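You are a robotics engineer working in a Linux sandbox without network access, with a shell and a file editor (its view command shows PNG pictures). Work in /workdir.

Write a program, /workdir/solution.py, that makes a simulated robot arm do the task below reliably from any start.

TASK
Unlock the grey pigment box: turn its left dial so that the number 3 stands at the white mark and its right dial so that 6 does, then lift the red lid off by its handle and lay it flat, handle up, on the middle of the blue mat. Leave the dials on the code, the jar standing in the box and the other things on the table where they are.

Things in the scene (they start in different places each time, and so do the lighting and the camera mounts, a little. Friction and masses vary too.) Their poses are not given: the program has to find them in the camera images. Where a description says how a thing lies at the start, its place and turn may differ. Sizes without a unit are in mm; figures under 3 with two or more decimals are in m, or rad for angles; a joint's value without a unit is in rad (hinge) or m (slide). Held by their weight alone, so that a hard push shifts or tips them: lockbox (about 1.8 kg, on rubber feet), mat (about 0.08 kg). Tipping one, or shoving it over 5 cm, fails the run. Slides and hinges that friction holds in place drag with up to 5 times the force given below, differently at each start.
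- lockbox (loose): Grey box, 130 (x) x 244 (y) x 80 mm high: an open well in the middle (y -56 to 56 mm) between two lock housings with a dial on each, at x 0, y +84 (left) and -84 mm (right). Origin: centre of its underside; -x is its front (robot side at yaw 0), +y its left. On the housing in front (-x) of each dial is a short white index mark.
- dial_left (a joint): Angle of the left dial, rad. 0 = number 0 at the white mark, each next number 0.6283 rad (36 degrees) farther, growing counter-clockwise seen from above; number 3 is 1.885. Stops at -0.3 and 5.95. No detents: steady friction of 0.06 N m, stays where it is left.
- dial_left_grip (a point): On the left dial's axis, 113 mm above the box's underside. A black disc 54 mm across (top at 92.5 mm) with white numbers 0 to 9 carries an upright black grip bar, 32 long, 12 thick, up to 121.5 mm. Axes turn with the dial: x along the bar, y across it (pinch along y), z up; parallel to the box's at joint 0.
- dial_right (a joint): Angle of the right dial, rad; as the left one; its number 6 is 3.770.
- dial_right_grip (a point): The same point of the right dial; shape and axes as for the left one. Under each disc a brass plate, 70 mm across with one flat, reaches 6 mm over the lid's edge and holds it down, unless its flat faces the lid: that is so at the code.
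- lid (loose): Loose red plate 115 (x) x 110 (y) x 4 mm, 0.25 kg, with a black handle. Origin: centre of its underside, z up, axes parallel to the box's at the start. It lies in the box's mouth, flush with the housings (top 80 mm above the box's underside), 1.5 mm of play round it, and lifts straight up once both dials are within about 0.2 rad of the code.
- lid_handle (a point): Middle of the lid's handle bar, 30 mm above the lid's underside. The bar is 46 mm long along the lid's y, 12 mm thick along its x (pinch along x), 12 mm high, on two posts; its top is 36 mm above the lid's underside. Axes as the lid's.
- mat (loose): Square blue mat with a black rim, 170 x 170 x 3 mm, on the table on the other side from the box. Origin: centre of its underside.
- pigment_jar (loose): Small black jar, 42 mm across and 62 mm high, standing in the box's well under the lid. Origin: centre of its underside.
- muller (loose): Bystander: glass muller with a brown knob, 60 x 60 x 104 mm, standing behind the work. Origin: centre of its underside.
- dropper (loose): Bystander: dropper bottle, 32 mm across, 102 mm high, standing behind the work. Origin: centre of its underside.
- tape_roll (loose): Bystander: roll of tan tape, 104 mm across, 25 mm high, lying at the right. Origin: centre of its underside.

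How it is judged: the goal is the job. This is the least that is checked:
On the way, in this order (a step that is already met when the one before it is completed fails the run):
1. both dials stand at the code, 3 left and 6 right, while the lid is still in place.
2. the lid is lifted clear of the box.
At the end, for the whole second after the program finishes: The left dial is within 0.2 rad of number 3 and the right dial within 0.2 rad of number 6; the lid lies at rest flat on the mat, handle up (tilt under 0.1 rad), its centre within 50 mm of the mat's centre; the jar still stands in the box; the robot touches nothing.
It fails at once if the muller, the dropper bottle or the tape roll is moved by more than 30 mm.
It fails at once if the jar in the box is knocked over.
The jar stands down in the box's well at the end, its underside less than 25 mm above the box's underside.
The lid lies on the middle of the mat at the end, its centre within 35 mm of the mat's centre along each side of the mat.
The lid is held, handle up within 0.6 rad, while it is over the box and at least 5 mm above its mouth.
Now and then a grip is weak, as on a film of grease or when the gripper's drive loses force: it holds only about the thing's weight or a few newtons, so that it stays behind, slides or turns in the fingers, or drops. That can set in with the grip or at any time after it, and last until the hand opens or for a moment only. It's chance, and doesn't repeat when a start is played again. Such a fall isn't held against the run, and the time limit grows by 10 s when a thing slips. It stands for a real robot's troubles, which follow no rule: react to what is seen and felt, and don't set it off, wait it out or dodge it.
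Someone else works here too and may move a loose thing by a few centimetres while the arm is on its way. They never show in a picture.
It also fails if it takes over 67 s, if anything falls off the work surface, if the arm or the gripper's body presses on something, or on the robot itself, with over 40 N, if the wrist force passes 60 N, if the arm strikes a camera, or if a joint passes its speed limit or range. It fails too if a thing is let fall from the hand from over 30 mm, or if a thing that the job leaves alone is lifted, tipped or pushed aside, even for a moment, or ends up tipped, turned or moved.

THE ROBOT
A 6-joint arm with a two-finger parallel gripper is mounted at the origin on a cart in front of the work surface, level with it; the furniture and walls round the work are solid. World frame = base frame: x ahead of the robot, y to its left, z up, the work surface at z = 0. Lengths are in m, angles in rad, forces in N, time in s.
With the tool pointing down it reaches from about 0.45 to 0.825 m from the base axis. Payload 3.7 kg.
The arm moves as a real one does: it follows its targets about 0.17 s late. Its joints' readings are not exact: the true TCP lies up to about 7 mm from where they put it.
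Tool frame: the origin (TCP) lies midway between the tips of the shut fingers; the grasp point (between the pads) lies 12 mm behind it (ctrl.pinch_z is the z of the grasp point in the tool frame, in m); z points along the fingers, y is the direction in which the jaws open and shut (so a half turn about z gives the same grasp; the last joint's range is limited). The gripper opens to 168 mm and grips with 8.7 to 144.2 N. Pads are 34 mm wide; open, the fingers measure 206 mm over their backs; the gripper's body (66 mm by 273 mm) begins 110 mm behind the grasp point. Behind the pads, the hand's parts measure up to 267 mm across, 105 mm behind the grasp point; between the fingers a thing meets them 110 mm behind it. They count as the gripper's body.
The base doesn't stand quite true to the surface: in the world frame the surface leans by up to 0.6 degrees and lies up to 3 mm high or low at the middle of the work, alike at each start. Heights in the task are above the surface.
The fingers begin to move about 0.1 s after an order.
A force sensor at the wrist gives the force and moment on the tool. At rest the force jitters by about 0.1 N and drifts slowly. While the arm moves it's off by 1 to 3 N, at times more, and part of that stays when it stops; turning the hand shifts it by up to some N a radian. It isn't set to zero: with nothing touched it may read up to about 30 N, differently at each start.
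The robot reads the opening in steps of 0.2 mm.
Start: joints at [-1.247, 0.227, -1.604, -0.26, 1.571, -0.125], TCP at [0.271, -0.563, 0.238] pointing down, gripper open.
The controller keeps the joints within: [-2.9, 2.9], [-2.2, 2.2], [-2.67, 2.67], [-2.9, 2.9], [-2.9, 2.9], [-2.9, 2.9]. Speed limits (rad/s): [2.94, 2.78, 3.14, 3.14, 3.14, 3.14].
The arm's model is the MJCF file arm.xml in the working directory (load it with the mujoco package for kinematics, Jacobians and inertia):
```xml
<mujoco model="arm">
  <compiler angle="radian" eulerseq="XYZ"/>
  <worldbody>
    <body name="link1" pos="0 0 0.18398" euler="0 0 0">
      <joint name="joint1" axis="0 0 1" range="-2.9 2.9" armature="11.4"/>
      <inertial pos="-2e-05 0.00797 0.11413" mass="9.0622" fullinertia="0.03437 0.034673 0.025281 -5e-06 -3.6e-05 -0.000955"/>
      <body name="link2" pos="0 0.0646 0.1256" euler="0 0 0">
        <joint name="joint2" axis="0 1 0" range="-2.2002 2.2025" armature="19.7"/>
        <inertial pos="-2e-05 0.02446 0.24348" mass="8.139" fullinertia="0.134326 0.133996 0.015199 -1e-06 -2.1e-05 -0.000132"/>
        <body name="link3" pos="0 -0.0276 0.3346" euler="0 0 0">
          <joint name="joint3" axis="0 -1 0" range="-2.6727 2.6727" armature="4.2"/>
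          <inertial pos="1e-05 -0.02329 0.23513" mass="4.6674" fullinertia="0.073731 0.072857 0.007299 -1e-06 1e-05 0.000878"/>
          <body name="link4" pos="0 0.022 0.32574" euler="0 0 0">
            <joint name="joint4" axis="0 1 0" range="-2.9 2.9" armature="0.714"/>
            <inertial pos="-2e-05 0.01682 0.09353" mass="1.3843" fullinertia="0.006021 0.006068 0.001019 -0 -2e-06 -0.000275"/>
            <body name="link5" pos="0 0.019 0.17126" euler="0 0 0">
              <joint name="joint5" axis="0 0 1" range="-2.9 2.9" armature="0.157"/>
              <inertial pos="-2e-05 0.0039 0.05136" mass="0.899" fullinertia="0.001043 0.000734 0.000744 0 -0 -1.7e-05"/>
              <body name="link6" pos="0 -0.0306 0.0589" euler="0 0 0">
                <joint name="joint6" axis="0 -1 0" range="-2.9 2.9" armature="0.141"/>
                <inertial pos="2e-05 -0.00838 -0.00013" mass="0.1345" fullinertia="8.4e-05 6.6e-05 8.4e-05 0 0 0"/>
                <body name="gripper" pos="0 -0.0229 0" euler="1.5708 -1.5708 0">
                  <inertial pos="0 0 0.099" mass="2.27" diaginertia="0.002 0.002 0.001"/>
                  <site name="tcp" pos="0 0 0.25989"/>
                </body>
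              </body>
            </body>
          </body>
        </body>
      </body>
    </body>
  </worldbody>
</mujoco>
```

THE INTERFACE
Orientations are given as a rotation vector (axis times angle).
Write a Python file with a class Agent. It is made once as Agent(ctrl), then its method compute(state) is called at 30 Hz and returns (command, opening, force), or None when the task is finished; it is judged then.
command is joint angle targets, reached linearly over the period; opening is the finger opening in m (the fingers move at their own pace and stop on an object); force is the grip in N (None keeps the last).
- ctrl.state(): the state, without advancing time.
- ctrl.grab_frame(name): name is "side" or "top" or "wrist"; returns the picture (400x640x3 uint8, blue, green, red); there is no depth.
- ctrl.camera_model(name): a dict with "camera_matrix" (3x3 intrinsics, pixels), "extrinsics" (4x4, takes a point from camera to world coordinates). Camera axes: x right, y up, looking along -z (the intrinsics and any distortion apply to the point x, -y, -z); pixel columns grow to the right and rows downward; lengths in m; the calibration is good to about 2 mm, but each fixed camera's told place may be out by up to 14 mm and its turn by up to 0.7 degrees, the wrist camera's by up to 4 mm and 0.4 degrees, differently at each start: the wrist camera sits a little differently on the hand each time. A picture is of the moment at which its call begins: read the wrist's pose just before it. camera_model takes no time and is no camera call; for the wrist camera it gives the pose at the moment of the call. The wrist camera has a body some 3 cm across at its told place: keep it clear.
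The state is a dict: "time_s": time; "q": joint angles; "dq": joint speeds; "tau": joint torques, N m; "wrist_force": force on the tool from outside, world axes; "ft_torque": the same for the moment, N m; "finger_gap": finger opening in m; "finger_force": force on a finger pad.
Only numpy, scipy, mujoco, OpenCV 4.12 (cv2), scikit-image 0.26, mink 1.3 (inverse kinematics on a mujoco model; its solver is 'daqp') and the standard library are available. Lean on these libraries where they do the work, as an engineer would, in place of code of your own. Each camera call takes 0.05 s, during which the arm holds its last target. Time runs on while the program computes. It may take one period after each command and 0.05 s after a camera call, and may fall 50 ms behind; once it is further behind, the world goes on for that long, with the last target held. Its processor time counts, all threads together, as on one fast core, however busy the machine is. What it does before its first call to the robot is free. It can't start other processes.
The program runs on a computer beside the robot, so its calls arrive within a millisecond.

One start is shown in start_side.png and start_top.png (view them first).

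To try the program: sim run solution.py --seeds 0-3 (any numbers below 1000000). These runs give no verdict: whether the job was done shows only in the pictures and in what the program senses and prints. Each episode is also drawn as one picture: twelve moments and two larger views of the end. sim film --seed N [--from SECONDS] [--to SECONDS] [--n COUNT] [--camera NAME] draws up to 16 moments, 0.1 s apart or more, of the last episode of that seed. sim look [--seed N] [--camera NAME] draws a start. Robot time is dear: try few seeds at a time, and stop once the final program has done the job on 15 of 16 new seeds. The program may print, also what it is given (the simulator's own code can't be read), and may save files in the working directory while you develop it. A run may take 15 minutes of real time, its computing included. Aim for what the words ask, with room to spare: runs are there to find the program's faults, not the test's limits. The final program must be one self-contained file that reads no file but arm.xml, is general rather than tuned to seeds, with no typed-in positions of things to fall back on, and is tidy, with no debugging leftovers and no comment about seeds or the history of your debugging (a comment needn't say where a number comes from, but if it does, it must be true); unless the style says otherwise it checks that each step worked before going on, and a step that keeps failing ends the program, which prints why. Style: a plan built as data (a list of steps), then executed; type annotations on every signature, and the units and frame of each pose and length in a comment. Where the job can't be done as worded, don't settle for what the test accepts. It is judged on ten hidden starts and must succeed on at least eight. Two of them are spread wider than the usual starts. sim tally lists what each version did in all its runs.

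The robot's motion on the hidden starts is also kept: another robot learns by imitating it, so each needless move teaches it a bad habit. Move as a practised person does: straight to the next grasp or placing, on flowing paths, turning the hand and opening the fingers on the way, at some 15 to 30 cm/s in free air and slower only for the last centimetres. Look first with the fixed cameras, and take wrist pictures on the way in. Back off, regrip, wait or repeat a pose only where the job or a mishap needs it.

View /workdir/start_side.png

View /workdir/start_top.png

```bash
cd /workdir; ls -la; sim --help; sim run --help; sim look --help; sim film --help; nproc; python -V
```

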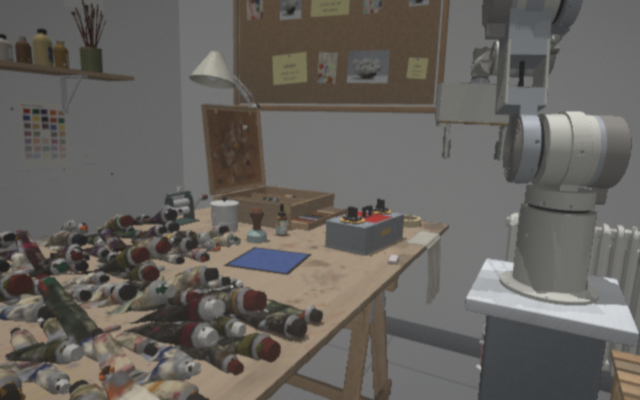

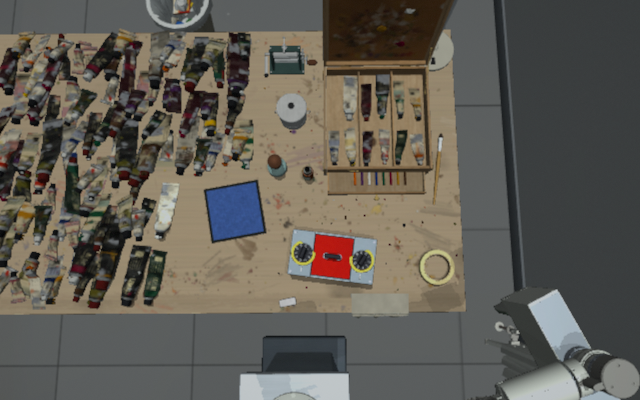

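```text
total 664
drwxr-xr-x  3 agent agent   4096 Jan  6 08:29 .
drwxr-xr-x 23 root  root    4096 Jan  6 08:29 ..
-rw-r--r--  1 agent agent   2089 Jan  1  1970 arm.xml
drwxr-xr-x  2 agent agent   4096 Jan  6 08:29 pics
-rw-r--r--  1 agent agent 325046 Jan  1  1970 start_side.png
-rw-r--r--  1 agent agent 332740 Jan  1  1970 start_top.png
usage: sim [-h] {run,look,film,tally} ...

positional arguments:
  {run,look,film,tally}

options:
  -h, --help            show this help message and exit
usage: sim run [-h] [--seeds SEEDS] [--film] program

positional arguments:
  program

options:
  -h, --help     show this help message and exit
  --seeds SEEDS
  --film
usage: sim look [-h] [--seed SEED] [--camera CAMERA]

options:
  -h, --help       show this help message and exit
  --seed SEED
  --camera CAMERA
usage: sim film [-h] [--seed SEED] [--from START] [--to STOP] [--n N]
                [--camera CAMERA]

options:
  -h, --help       show this help message and exit
  --seed SEED
  --from START
  --to STOP
  --n N
  --camera CAMERA
4
Python 3.13.15
```

```bash
cd /workdir; mkdir -p dev; cat > dev/probe.py <<'E'
import numpy as np, cv2, pickle, time
class Agent:
    def __init__(s, ctrl):
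        s.c=ctrl
        print([a for a in dir(ctrl) if not a.startswith('_')], ctrl.pinch_z)
        st=ctrl.state(); print(st)
        d={'st':st}
        for n in ('side','top','wrist'):
            m=ctrl.camera_model(n); print(n,m)
            d[n]=(ctrl.grab_frame(n),m)
        pickle.dump(d,open(f'/workdir/dev/probe_{time.time():.3f}.pkl','wb'))
    def compute(s,st): return None
E
sim run dev/probe.py --seeds 0-1; ls dev pics; for s in 2 3 4 5 6 7; do sim look --seed $s --camera top; done
```

```text
seed 0: ran (1.45 s)
  peaks (forces smoothed over 0.04 s; joint_speed as a share of its limit): {'wrist_N': 0.04, 'joint_speed': 0.0}
  printed:
    ['Unreachable', 'camera_model', 'grab_frame', 'pinch_z', 'state'] -0.0115
    {'time_s': 0.0, 'q': array([-1.24710045,  0.22723161, -1.60495498, -0.25953134,  1.57080012,
           -0.12510549]), 'dq': array([ 0.00061981, -0.00038545, -0.00091487, -0.00056222, -0.00128684,
           -0.0004168 ]), 'tau': array([-1.05824665e-01, -4.48521936e+01,  3.36592887e+01, -8.80282701e+00,
           -5.91248944e-03,  5.37507757e-03]), 'wrist_force': array([  8.57441693,  16.57514884, -27.76944114]), 'ft_torque': array([ 0.52178705, -0.02478903,  0.14716224]), 'finger_force': 0.0, 'finger_gap': 0.168103}
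    side {'camera_matrix': array([[432.22308063,   0.        , 316.40756595],
           [  0.        , 432.22308063, 200.15255739],
           [  0.        ,   0.        ,   1.        ]]), 'extrinsics': array([[-0.87467784,  0.07230092, -0.47928203, -0.00691917],
           [-0.48447525, -0.16083356,  0.85989319,  1.06002609],
           [-0.01491357,  0.98432979,  0.17570556,  0.31681157],
           [ 0.        ,  0.        ,  0.        ,  1.        ]])}
    top {'camera_matrix': array([[452.93284978,   0.        , 320.09051539],
           [  0.        , 452.93284978, 202.07086959],
           [  0.        ,   0.        ,   1.        ]]), 'extrinsics': array([[-0.00308994,  0.98579593, -0.16791911,  0.43365464],
           [-0.99998865, -0.00243694,  0.00409471, -0.05727929],
           [ 0.00362734,  0.16792986,  0.98579227,  1.39476283],
           [ 0.        ,  0.        ,  0.        ,  1.        ]])}
    wrist {'camera_matrix': array([[345.15652776,   0.        , 320.24642593],
           [  0.        , 345.15652776, 195.47970638],
           [  0.        ,   0.        ,   1.        ]]), 'extrinsics': array([[-9.00148920e-01,  4.20869393e-01,  1.12253625e-01,
             3.10837514e-01],
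           [-4.35581469e-01, -8.70239727e-01, -2.30112149e-01,
            -6.39288571e-01],
           [ 8.40403268e-04, -2.56030801e-01,  9.66668259e-01,
             4.57004583e-01],
           [ 0.00000000e+00,  0.00000000e+00,  0.00000000e+00,
             1.00000000e+00]])}
seed 1: ran (1.45 s)
  peaks (forces smoothed over 0.04 s; joint_speed as a share of its limit): {'wrist_N': 0.04, 'joint_speed': 0.0}
  printed:
    ['Unreachable', 'camera_model', 'grab_frame', 'pinch_z', 'state'] -0.0115
    {'time_s': 0.0, 'q': array([-1.24709775,  0.22723408, -1.60495873, -0.25953402,  1.57080088,
           -0.12509837]), 'dq': array([-3.89240573e-04,  3.25858322e-04, -6.99654242e-04, -1.56554515e-05,
            1.52102008e-03,  8.56386862e-04]), 'tau': array([-1.02856962e-01, -4.48701393e+01,  3.36660621e+01, -8.80079464e+00,
            9.21026647e-03,  1.26451392e-02]), 'wrist_force': array([  2.49459326, -15.73375417,  -7.15889612]), 'ft_torque': array([ 0.04696306,  0.01325371, -0.0008063 ]), 'finger_force': 0.0, 'finger_gap': 0.168103}
    side {'camera_matrix': array([[432.22308063,   0.        , 316.40756595],
           [  0.        , 432.22308063, 200.15255739],
           [  0.        ,   0.        ,   1.        ]]), 'extrinsics': array([[-0.88472541,  0.08354964, -0.45856342,  0.01077998],
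           [-0.46604966, -0.17473036,  0.86733328,  1.0642362 ],
           [-0.00765956,  0.98106511,  0.19352667,  0.34104488],
           [ 0.        ,  0.        ,  0.        ,  1.        ]])}
    top {'camera_matrix': array([[452.93284978,   0.        , 320.09051539],
           [  0.        , 452.93284978, 202.07086959],
           [  0.        ,   0.        ,   1.        ]]), 'extrinsics': array([[-1.88423430e-02,  9.89344716e-01, -1.44367582e-01,
             4.23584338e-01],
           [-9.99822219e-01, -1.85432008e-02,  3.41749449e-03,
            -6.49724765e-02],
           [ 7.04043056e-04,  1.44406310e-01,  9.89518227e-01,
             1.38389867e+00],
           [ 0.00000000e+00,  0.00000000e+00,  0.00000000e+00,
             1.00000000e+00]])}
    wrist {'camera_matrix': array([[345.15652776,   0.        , 320.24642593],
           [  0.        , 345.15652776, 195.47970638],
           [  0.        ,   0.        ,   1.        ]]), 'extrinsics': array([[-9.00148920e-01,  4.20869393e-01,  1.12253625e-01,
             3.10838695e-01],
           [-4.35581469e-01, -8.70239727e-01, -2.30112149e-01,
            -6.39288168e-01],
           [ 8.40403268e-04, -2.56030801e-01,  9.66668259e-01,
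             4.57007163e-01],
           [ 0.00000000e+00,  0.00000000e+00,  0.00000000e+00,
             1.00000000e+00]])}
2 run
dev:
probe.py
probe_1799224236.977.pkl
probe_1799224237.036.pkl

pics:
picture: /workdir/pics/look_1.png
picture: /workdir/pics/look_2.png
picture: /workdir/pics/look_3.png
picture: /workdir/pics/look_4.png
picture: /workdir/pics/look_5.png
picture: /workdir/pics/look_6.png
```

```bash
cd /workdir; python -c "
import cv2,numpy as np
ims=[cv2.imread(f'pics/look_{i}.png') for i in range(1,7)]
print(ims[0].shape)
cv2.imwrite('dev/a.png',np.vstack([np.hstack(ims[i:i+2]) for i in (0,2,4)]))
im=cv2.imread('start_top.png')[170:320,190:400]
cv2.imwrite('dev/b.png',cv2.resize(im,None,fx=6,fy=6,interpolation=cv2.INTER_CUBIC))
"; sim look --seed 0 --camera wrist
```

View /workdir/dev/a.png

View /workdir/dev/b.png

```text
(400, 640, 3)
picture: /workdir/pics/look_7.png
```

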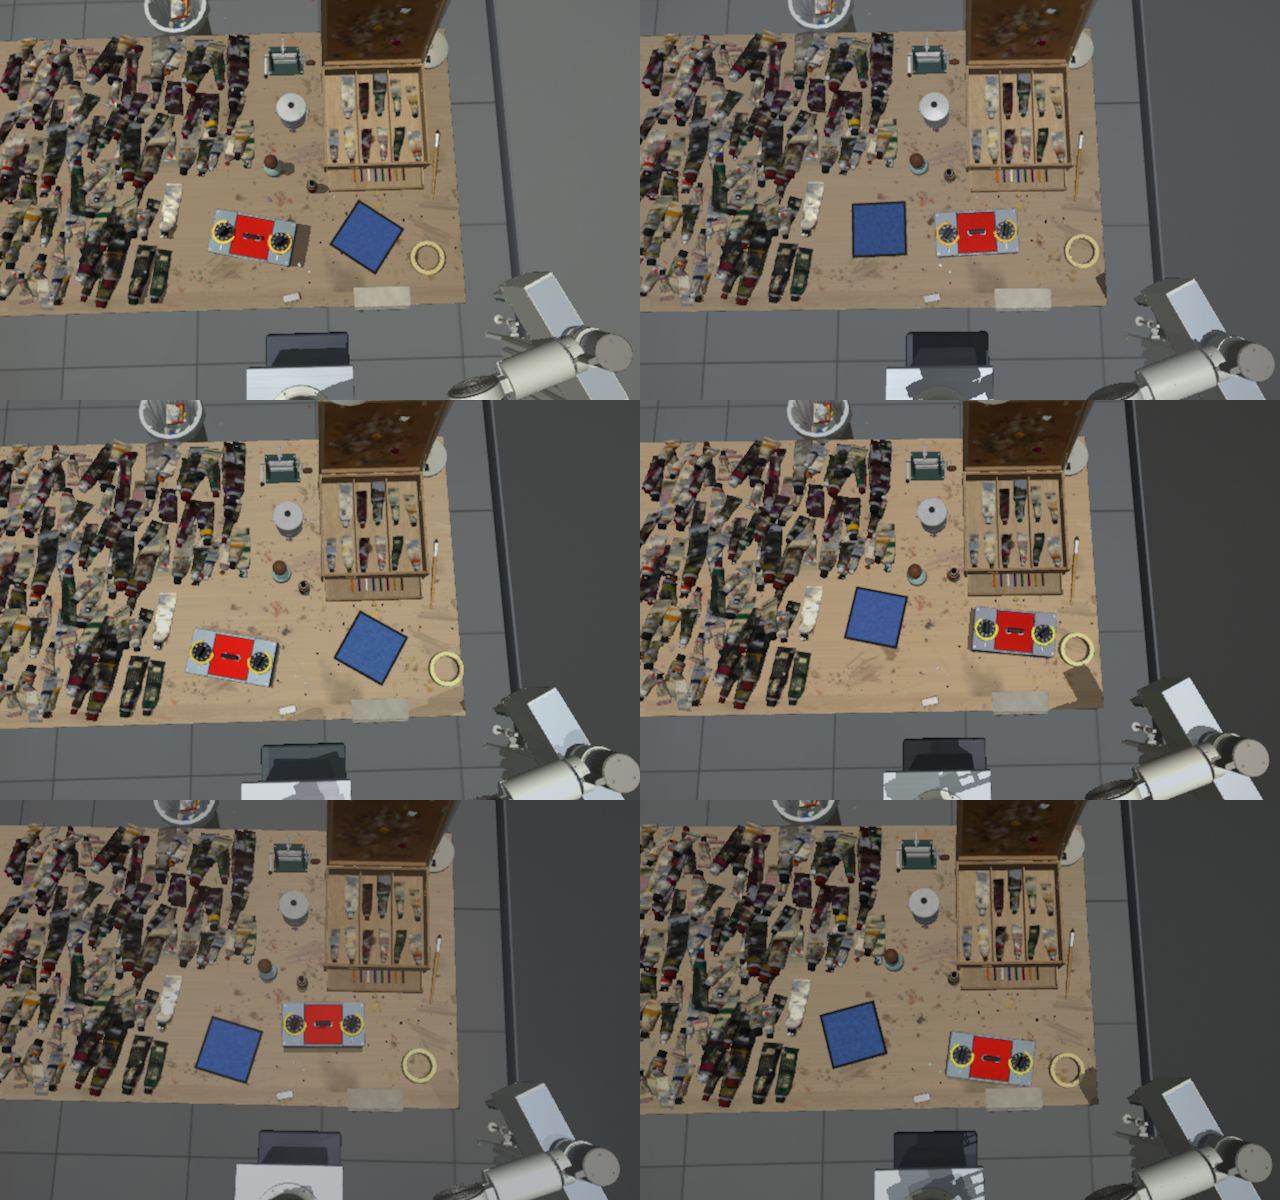

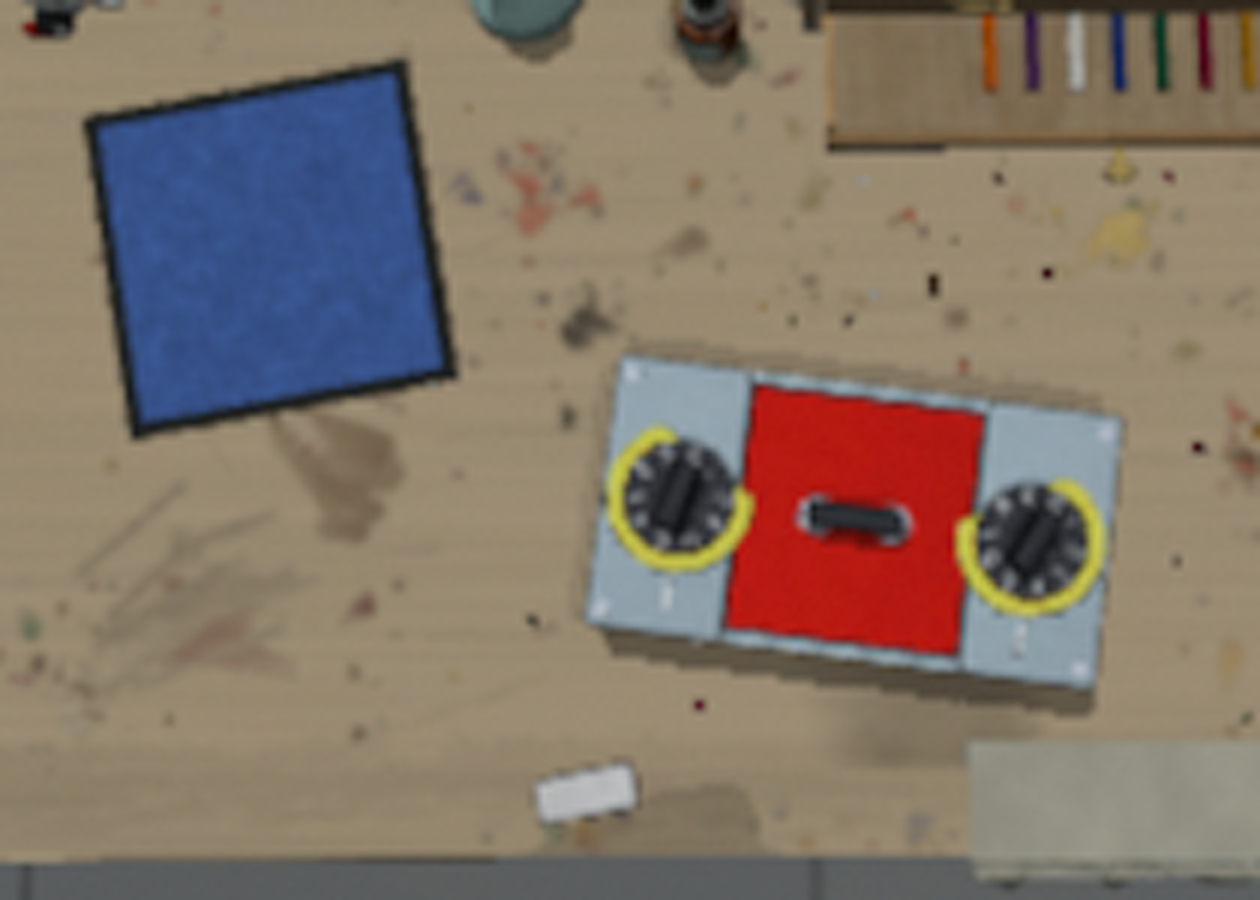

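View /workdir/pics/look_7.png

```bash
cd /workdir; cat > dev/k.py <<'E'
import mujoco,numpy as np,pickle,glob
np.set_printoptions(precision=4,suppress=True)
m=mujoco.MjModel.from_xml_path('arm.xml');d=mujoco.MjData(m)
p=pickle.load(open(sorted(glob.glob('dev/probe_*'))[0],'rb'))
d.qpos[:]=p['st']['q'];mujoco.mj_forward(m,d)
T=np.eye(4);T[:3,:3]=d.site_xmat[0].reshape(3,3);T[:3,3]=d.site_xpos[0];print(T)
print(np.linalg.inv(T)@p['wrist'][1]['extrinsics'])
for j6 in (0,1):
  d.qpos[0]=0;d.qpos[5]=j6;mujoco.mj_forward(m,d);print(d.site_xmat[0].reshape(3,3),d.site_xpos[0])
E
python dev/k.py; python - <<'E'
import cv2,numpy as np
out=[]
for i in range(1,7):
    im=cv2.imread(f'/workdir/pics/look_{i}.png').astype(int)
    r=(im[...,2]>2.5*im[...,1])&(im[...,2]>100)
    n,l,s,c=cv2.connectedComponentsWithStats(r.astype(np.uint8));k=1+s[1:,4].argmax();x,y=map(int,c[k])
    out.append(cv2.resize(im[y-30:y+30,x-52:x+52].astype(np.uint8),None,fx=6,fy=6,interpolation=cv2.INTER_CUBIC))
cv2.imwrite('/workdir/dev/a.png',np.vstack([np.hstack(out[i:i+2]) for i in (0,2,4)]))
E
```

View /workdir/dev/a.png

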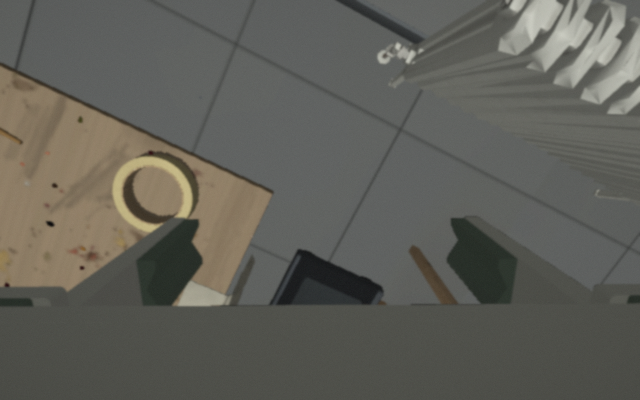

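```text
[[ 0.4339 -0.901  -0.0006  0.271 ]
 [-0.901  -0.4339  0.0018 -0.5626]
 [-0.0018 -0.0002 -1.      0.2376]
 [ 0.      0.      0.      1.    ]]
[[ 0.0019  0.9671  0.2542  0.0859]
 [ 1.     -0.0015 -0.0015 -0.0027]
 [-0.0011  0.2542 -0.9671 -0.2196]
 [ 0.      0.      0.      1.    ]]
[[ 1.     -0.     -0.0019]
 [-0.     -1.      0.    ]
 [-0.0019 -0.     -1.    ]] [0.6196 0.078  0.2376]
[[ 0.5403 -0.8415 -0.0019]
 [-0.8415 -0.5403  0.    ]
 [-0.001   0.0016 -1.    ]] [0.6196 0.078  0.2376]
```

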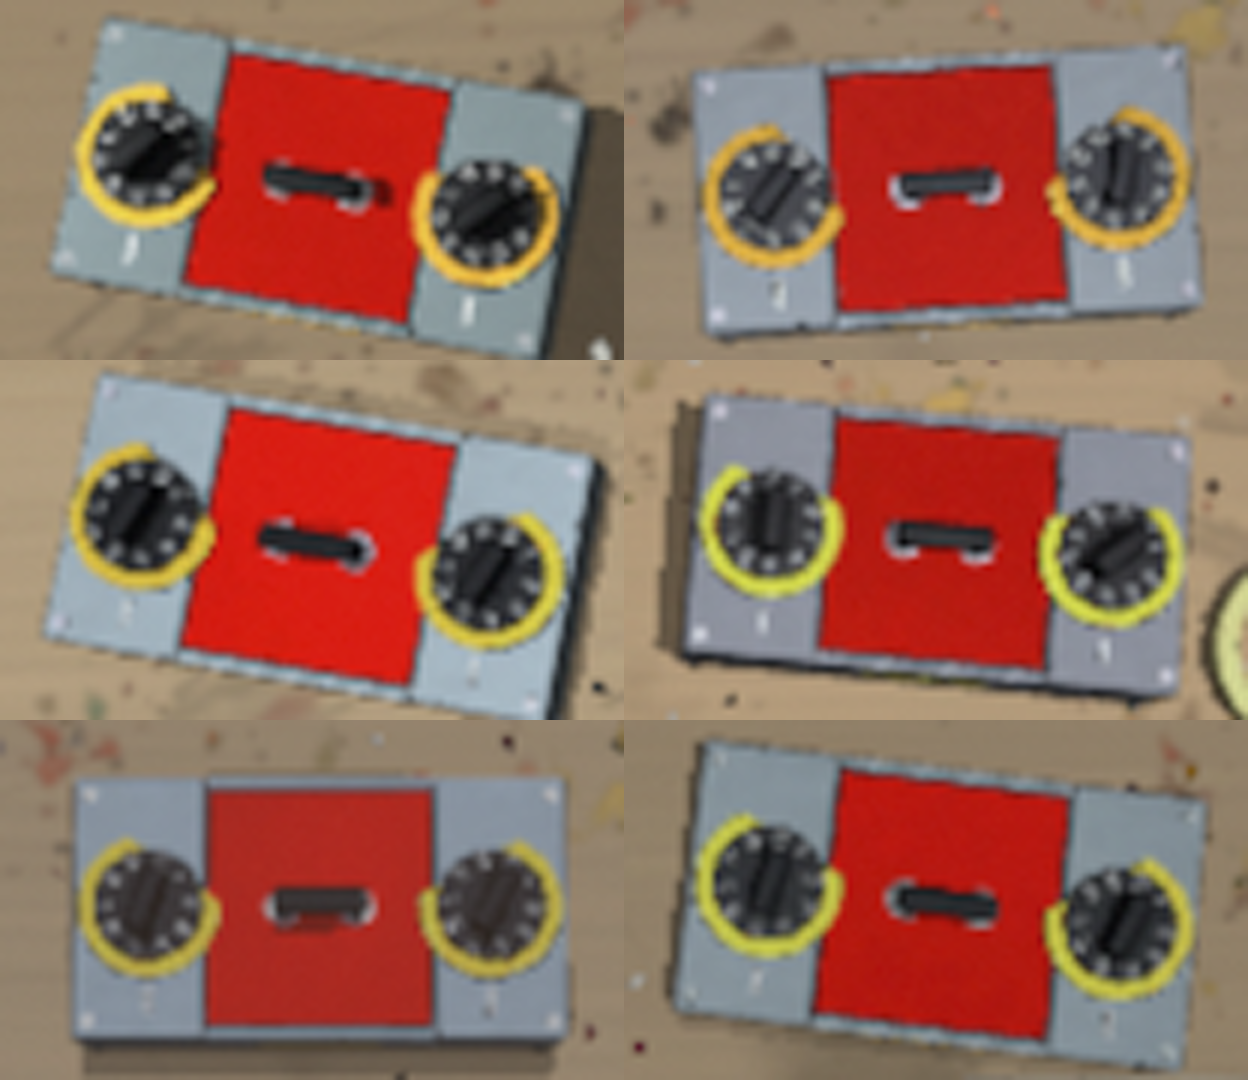

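```bash
cd /workdir; rm dev/probe_*; cat > dev/probe2.py <<'E'
import numpy as np, cv2, pickle, time, mujoco, mink
from scipy.spatial.transform import Rotation as R
class Agent:
    def __init__(s, ctrl):
        s.m=mujoco.MjModel.from_xml_path('arm.xml'); s.cfg=mink.Configuration(s.m)
        s.task=mink.FrameTask('tcp','site',1,1,lm_damping=1e-6)
        s.c=ctrl; s.st=ctrl.state(); s.cfg.update(s.st['q']); s.log=[]; s.fr=[]; s.op=0.168
        T=s.cfg.get_transform_frame_to_world('tcp','site').as_matrix()
        s.p=np.r_[T[:3,3],np.arctan2(T[1,0],T[0,0])]; s.g=s.run()
    def ik(s,p):
        T=np.eye(4);T[:3,3]=p[:3];T[:3,:3]=R.from_euler('z',p[3]).as_matrix()@np.diag([1,-1,-1])
        s.task.set_target(mink.SE3.from_matrix(T))
        for _ in range(3): s.cfg.integrate_inplace(mink.solve_ik(s.cfg,[s.task],1,'daqp',1e-8),1)
        return s.cfg.q.copy()
    def snap(s,n='wrist'):
        st=s.c.state();m=s.c.camera_model(n);im=s.c.grab_frame(n);s.fr.append((n,st,m,im));return m,im
    def go(s,p,T,shots=(),hold=0.3):
        p=np.array(p);t0=s.st['time_s'];shots=list(shots)
        while s.st['time_s']<t0+T+hold:
            if shots and s.st['time_s']-t0>shots[0]: shots.pop(0);s.snap();s.st=s.c.state()
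            u=min(1,(s.st['time_s']+1/30-t0)/T);u=u**3*(10-15*u+6*u*u)
            yield s.ik(s.p+u*(p-s.p))
        s.p=p
    def run(s):
        m,im=s.snap('top');s.snap('side');s.snap()
        f=im.astype(int);r=((f[...,2]>2.5*f[...,1])&(f[...,2]>100)).astype(np.uint8)
        n,l,stt,c=cv2.connectedComponentsWithStats(r);k=1+stt[1:,4].argmax()
        v,u=np.nonzero(l==k);K=m['camera_matrix'];E=m['extrinsics']
        d=np.c_[(u-K[0,2])/K[0,0],-(v-K[1,2])/K[1,1],-np.ones(len(u))]@E[:3,:3].T
        P=E[:3,3]+d*((0.08-E[2,3])/d[:,2:]);(x,y),_,a=cv2.minAreaRect((P[:,:2]*1000).astype(np.float32))
        x/=1000;y/=1000;a=np.radians((a+45)%90-45);print(x,y,a)
        ey=np.array([-np.sin(a),np.cos(a)]);c=np.array([x,y]);s.st=s.c.state()
        s.op=0.05
        yield from s.go([*(c-.084*ey),.19,a-.2],2.6,(0.3,1.0,1.5,1.8,2.1));s.snap()
        yield from s.go([*(c-.084*ey),.14,a-.2],.6);s.snap()
        s.op=0.0
        yield from s.go([*(c-.084*ey),.14,a+.63],.8);s.snap()
        s.op=0.04
        yield from s.go([*(c+.084*ey),.145,a-.4],1.2,(0.5,0.8));s.snap()
        yield from s.go([*c,.145,a-1.571],1.0,(0.6,));s.snap();s.snap('top');s.snap('side')
        pickle.dump((s.fr,s.log),open(f'/workdir/dev/p2_{time.time():.3f}.pkl','wb'))
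    def compute(s,st):
        s.st=st;q=next(s.g,None)
        if q is None: return None
        s.log.append((s.c.state(),q,s.op));return q,s.op,20
E
sim run dev/probe2.py --seeds 2-5; python - <<'E'
import pickle,glob,cv2,numpy as np
fs=sorted(glob.glob('/workdir/dev/p2_*'))
fr,log=pickle.load(open(fs[0],'rb'))
ims=[f[3] for f in fr][3:]
print(len(ims))
cv2.imwrite('/workdir/dev/a.png',np.vstack([np.hstack(ims[i:i+3]) for i in range(0,15,3)]))
E
```

View /workdir/dev/a.png

```text
seed 2: ran (9.37 s)
  peaks (forces smoothed over 0.04 s; joint_speed as a share of its limit): {'wrist_N': 3.92, 'joint_speed': 0.69}
  printed:
    0.5473980102539062 0.13407144165039062 -0.20450826800687433
seed 3: ran (9.37 s)
  peaks (forces smoothed over 0.04 s; joint_speed as a share of its limit): {'wrist_N': 2.49, 'joint_speed': 0.68}; upsets: ['mat was moved 25 mm at 6.0 s']
  printed:
    0.546201904296875 -0.12733201599121094 0.04139123249141822
seed 4: ran (9.37 s)
  peaks (forces smoothed over 0.04 s; joint_speed as a share of its limit): {'wrist_N': 4.19, 'joint_speed': 0.69}
  printed:
    0.5035753173828125 0.17825999450683594 -0.2045440875235359
seed 5: ran (9.37 s)
  peaks (forces smoothed over 0.04 s; joint_speed as a share of its limit): {'wrist_N': 2.31, 'joint_speed': 0.67}
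  printed:
    0.553147705078125 -0.23608860778808594 -0.11527266409715325
seed 2 drawn, picture: /workdir/pics/film_6_2.png
seed 3 drawn, picture: /workdir/pics/film_6_3.png
seed 4 drawn, picture: /workdir/pics/film_6_4.png
seed 5 drawn, picture: /workdir/pics/film_6_5.png
4 run
15
```

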